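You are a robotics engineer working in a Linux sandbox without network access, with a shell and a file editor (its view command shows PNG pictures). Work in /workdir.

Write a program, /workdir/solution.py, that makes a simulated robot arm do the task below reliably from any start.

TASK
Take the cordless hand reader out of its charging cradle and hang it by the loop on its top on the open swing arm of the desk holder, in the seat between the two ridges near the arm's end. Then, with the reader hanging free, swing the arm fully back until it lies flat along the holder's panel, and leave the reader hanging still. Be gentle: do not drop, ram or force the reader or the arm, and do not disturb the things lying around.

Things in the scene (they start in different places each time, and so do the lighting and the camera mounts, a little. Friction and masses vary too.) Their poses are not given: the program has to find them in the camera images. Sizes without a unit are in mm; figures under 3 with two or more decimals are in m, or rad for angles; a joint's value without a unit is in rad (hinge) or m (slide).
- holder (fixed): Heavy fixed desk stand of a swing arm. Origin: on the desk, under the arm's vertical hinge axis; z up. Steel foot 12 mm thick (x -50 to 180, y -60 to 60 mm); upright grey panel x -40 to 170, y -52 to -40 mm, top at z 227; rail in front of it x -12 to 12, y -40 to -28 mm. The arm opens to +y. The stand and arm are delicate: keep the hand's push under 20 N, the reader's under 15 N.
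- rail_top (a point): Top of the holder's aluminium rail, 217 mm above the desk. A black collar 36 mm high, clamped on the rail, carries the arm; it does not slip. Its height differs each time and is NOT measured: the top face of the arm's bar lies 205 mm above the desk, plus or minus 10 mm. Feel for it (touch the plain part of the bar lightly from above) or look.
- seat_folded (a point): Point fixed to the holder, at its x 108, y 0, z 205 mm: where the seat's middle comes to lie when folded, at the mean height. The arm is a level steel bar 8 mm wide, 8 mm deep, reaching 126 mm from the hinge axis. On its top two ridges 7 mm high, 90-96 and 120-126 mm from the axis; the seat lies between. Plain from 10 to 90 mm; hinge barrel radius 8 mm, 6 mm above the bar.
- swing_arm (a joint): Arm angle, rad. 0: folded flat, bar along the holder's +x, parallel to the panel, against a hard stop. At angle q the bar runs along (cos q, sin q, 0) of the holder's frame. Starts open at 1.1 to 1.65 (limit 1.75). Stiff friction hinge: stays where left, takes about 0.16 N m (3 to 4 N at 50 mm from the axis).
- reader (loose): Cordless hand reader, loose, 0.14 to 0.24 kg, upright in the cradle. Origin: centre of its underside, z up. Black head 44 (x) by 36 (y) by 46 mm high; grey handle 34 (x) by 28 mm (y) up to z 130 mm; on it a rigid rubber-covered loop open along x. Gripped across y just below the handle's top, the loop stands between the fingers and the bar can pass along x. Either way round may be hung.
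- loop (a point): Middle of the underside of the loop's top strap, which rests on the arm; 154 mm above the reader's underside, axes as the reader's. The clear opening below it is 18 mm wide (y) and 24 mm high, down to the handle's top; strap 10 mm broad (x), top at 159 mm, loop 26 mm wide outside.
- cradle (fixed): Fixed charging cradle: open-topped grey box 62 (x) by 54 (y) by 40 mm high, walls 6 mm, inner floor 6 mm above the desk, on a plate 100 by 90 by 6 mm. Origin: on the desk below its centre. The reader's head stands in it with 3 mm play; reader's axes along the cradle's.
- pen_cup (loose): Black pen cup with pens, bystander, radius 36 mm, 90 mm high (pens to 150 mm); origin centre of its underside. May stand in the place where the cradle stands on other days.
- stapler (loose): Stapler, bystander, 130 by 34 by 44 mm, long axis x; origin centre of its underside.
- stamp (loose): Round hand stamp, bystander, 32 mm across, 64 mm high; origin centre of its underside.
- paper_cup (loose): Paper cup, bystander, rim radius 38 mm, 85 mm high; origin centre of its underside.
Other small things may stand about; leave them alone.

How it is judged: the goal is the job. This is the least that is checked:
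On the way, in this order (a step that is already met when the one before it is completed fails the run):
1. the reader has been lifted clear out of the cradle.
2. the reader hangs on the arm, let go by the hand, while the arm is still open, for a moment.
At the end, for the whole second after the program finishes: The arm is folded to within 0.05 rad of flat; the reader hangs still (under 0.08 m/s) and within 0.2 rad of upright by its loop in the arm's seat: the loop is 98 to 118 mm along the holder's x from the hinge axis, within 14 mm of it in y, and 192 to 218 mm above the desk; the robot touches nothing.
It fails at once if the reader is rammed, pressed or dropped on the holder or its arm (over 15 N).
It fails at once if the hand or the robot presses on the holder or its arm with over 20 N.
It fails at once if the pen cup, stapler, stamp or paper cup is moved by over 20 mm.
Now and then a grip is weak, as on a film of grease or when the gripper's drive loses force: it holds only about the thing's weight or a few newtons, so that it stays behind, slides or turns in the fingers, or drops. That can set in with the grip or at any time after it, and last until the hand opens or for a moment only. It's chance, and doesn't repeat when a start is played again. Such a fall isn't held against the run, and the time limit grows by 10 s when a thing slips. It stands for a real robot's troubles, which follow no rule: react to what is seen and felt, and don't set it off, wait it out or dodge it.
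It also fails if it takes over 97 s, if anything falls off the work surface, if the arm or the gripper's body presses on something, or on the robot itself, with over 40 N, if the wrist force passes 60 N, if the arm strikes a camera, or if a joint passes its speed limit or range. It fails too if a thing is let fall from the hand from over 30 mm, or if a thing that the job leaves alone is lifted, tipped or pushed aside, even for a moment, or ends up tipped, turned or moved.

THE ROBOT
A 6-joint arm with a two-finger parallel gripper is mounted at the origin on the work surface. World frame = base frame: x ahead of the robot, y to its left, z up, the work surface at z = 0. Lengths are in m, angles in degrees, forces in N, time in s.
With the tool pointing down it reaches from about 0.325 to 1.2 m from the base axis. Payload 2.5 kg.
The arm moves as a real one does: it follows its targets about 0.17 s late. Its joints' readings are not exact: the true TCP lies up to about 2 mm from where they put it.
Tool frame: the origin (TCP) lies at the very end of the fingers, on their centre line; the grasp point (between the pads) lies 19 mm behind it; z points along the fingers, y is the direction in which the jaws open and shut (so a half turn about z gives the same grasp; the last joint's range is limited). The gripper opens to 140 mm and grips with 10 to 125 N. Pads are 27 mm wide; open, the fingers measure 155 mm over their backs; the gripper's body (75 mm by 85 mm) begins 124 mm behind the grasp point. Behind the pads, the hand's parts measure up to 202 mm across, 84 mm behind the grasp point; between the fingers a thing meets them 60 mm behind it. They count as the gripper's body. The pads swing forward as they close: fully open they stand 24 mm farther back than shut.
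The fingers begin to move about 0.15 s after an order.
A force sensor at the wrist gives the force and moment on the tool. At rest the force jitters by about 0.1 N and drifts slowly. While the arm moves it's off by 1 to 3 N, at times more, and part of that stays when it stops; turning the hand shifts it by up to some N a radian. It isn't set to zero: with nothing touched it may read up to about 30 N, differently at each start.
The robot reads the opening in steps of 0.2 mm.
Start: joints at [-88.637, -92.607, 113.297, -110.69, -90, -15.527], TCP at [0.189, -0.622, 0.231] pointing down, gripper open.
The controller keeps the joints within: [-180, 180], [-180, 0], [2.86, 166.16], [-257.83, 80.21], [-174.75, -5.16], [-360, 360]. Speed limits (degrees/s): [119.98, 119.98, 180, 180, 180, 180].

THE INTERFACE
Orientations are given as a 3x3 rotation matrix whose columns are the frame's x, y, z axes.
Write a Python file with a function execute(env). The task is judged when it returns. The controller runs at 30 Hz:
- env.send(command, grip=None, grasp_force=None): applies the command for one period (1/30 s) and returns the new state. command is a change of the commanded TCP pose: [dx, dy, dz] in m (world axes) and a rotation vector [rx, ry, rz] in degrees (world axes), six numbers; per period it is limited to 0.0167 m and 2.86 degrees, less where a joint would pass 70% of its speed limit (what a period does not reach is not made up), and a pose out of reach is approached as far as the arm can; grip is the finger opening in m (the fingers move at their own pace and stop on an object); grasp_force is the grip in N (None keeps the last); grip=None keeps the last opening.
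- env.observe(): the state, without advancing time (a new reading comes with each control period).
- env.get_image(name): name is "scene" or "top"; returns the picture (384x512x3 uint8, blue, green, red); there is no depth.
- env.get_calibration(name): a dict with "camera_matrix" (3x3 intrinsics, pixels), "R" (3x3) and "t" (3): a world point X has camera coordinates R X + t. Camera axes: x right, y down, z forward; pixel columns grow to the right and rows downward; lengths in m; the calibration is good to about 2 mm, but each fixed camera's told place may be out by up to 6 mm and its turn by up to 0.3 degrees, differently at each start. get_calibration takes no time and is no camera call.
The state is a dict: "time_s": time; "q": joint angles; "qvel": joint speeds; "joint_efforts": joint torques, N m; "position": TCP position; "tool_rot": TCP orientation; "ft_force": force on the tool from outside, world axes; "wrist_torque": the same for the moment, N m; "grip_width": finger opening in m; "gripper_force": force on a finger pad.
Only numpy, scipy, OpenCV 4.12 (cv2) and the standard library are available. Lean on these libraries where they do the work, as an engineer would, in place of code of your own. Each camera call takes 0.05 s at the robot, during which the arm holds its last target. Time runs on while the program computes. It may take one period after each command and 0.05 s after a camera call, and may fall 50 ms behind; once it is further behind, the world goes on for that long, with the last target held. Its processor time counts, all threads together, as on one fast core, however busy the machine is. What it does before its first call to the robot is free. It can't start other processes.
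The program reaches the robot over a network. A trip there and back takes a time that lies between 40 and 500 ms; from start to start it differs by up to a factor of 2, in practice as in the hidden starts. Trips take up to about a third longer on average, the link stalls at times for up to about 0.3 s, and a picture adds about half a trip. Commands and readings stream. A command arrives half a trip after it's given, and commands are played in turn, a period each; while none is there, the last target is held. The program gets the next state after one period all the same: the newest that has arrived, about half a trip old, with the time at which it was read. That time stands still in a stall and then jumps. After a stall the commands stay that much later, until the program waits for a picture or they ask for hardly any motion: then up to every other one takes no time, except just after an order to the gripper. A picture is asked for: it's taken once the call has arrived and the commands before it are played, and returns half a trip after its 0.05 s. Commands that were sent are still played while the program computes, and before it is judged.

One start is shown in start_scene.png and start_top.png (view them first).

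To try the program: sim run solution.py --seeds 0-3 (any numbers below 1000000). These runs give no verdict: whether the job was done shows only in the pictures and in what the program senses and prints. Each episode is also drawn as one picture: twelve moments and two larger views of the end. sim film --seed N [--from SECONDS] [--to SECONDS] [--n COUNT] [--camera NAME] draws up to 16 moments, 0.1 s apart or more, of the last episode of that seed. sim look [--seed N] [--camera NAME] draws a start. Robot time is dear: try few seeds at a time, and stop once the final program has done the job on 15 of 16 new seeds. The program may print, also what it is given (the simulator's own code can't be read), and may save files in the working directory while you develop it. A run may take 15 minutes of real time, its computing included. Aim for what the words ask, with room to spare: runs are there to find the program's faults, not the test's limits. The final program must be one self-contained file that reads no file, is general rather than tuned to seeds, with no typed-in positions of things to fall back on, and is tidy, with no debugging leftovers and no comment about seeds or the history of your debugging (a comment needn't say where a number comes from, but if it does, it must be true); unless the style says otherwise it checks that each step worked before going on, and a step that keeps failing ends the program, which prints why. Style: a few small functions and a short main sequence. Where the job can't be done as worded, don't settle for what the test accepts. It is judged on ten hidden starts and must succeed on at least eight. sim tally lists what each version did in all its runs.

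```bash
cd /workdir; ls -la; sim --help; nproc; python3 -V
```

View /workdir/start_scene.png

View /workdir/start_top.png

```text
total 504
drwxr-xr-x  3 agent agent   4096 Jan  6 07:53 .
drwxr-xr-x 23 root  root    4096 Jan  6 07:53 ..
drwxr-xr-x  2 agent agent   4096 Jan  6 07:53 pics
-rw-r--r--  1 agent agent 244543 Jan  1  1970 start_scene.png
-rw-r--r--  1 agent agent 254332 Jan  1  1970 start_top.png
usage: sim [-h] {run,look,film,tally} ...

positional arguments:
  {run,look,film,tally}

options:
  -h, --help            show this help message and exit
4
Python 3.13.15
```

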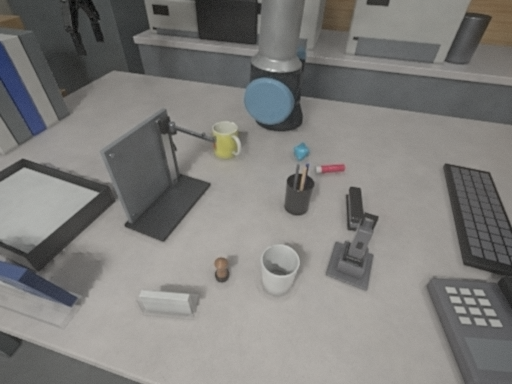

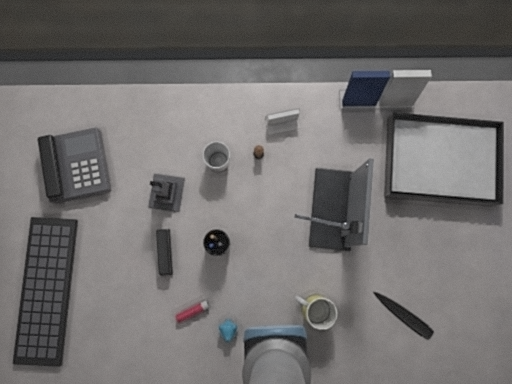

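```bash
cd /workdir; for c in run look film tally; do sim $c --help; done; ls pics; sim tally; python3 -c "import cv2,scipy,numpy;print(cv2.__version__,scipy.__version__,numpy.__version__)"; pip list 2>/dev/null
```

```bash
cd /workdir; python3 -c "
import cv2
a=cv2.imread('start_scene.png');b=cv2.imread('start_top.png')
cv2.imwrite('/tmp/a.png',cv2.resize(a[90:310,80:400],None,fx=4,fy=4,interpolation=cv2.INTER_CUBIC))
cv2.imwrite('/tmp/b.png',cv2.resize(b[120:290,130:400],None,fx=5,fy=5,interpolation=cv2.INTER_CUBIC))"
```

View /tmp/a.png

View /tmp/b.png

```text
usage: sim run [-h] [--seeds SEEDS] [--film] program

positional arguments:
  program

options:
  -h, --help     show this help message and exit
  --seeds SEEDS
  --film
usage: sim look [-h] [--seed SEED] [--camera CAMERA]

options:
  -h, --help       show this help message and exit
  --seed SEED
  --camera CAMERA
usage: sim film [-h] [--seed SEED] [--from START] [--to STOP] [--n N]
                [--camera CAMERA]

options:
  -h, --help       show this help message and exit
  --seed SEED
  --from START
  --to STOP
  --n N
  --camera CAMERA
usage: sim tally [-h] [program]

positional arguments:
  program

options:
  -h, --help  show this help message and exit
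no runs yet
4.12.0 1.16.1 2.3.5
```

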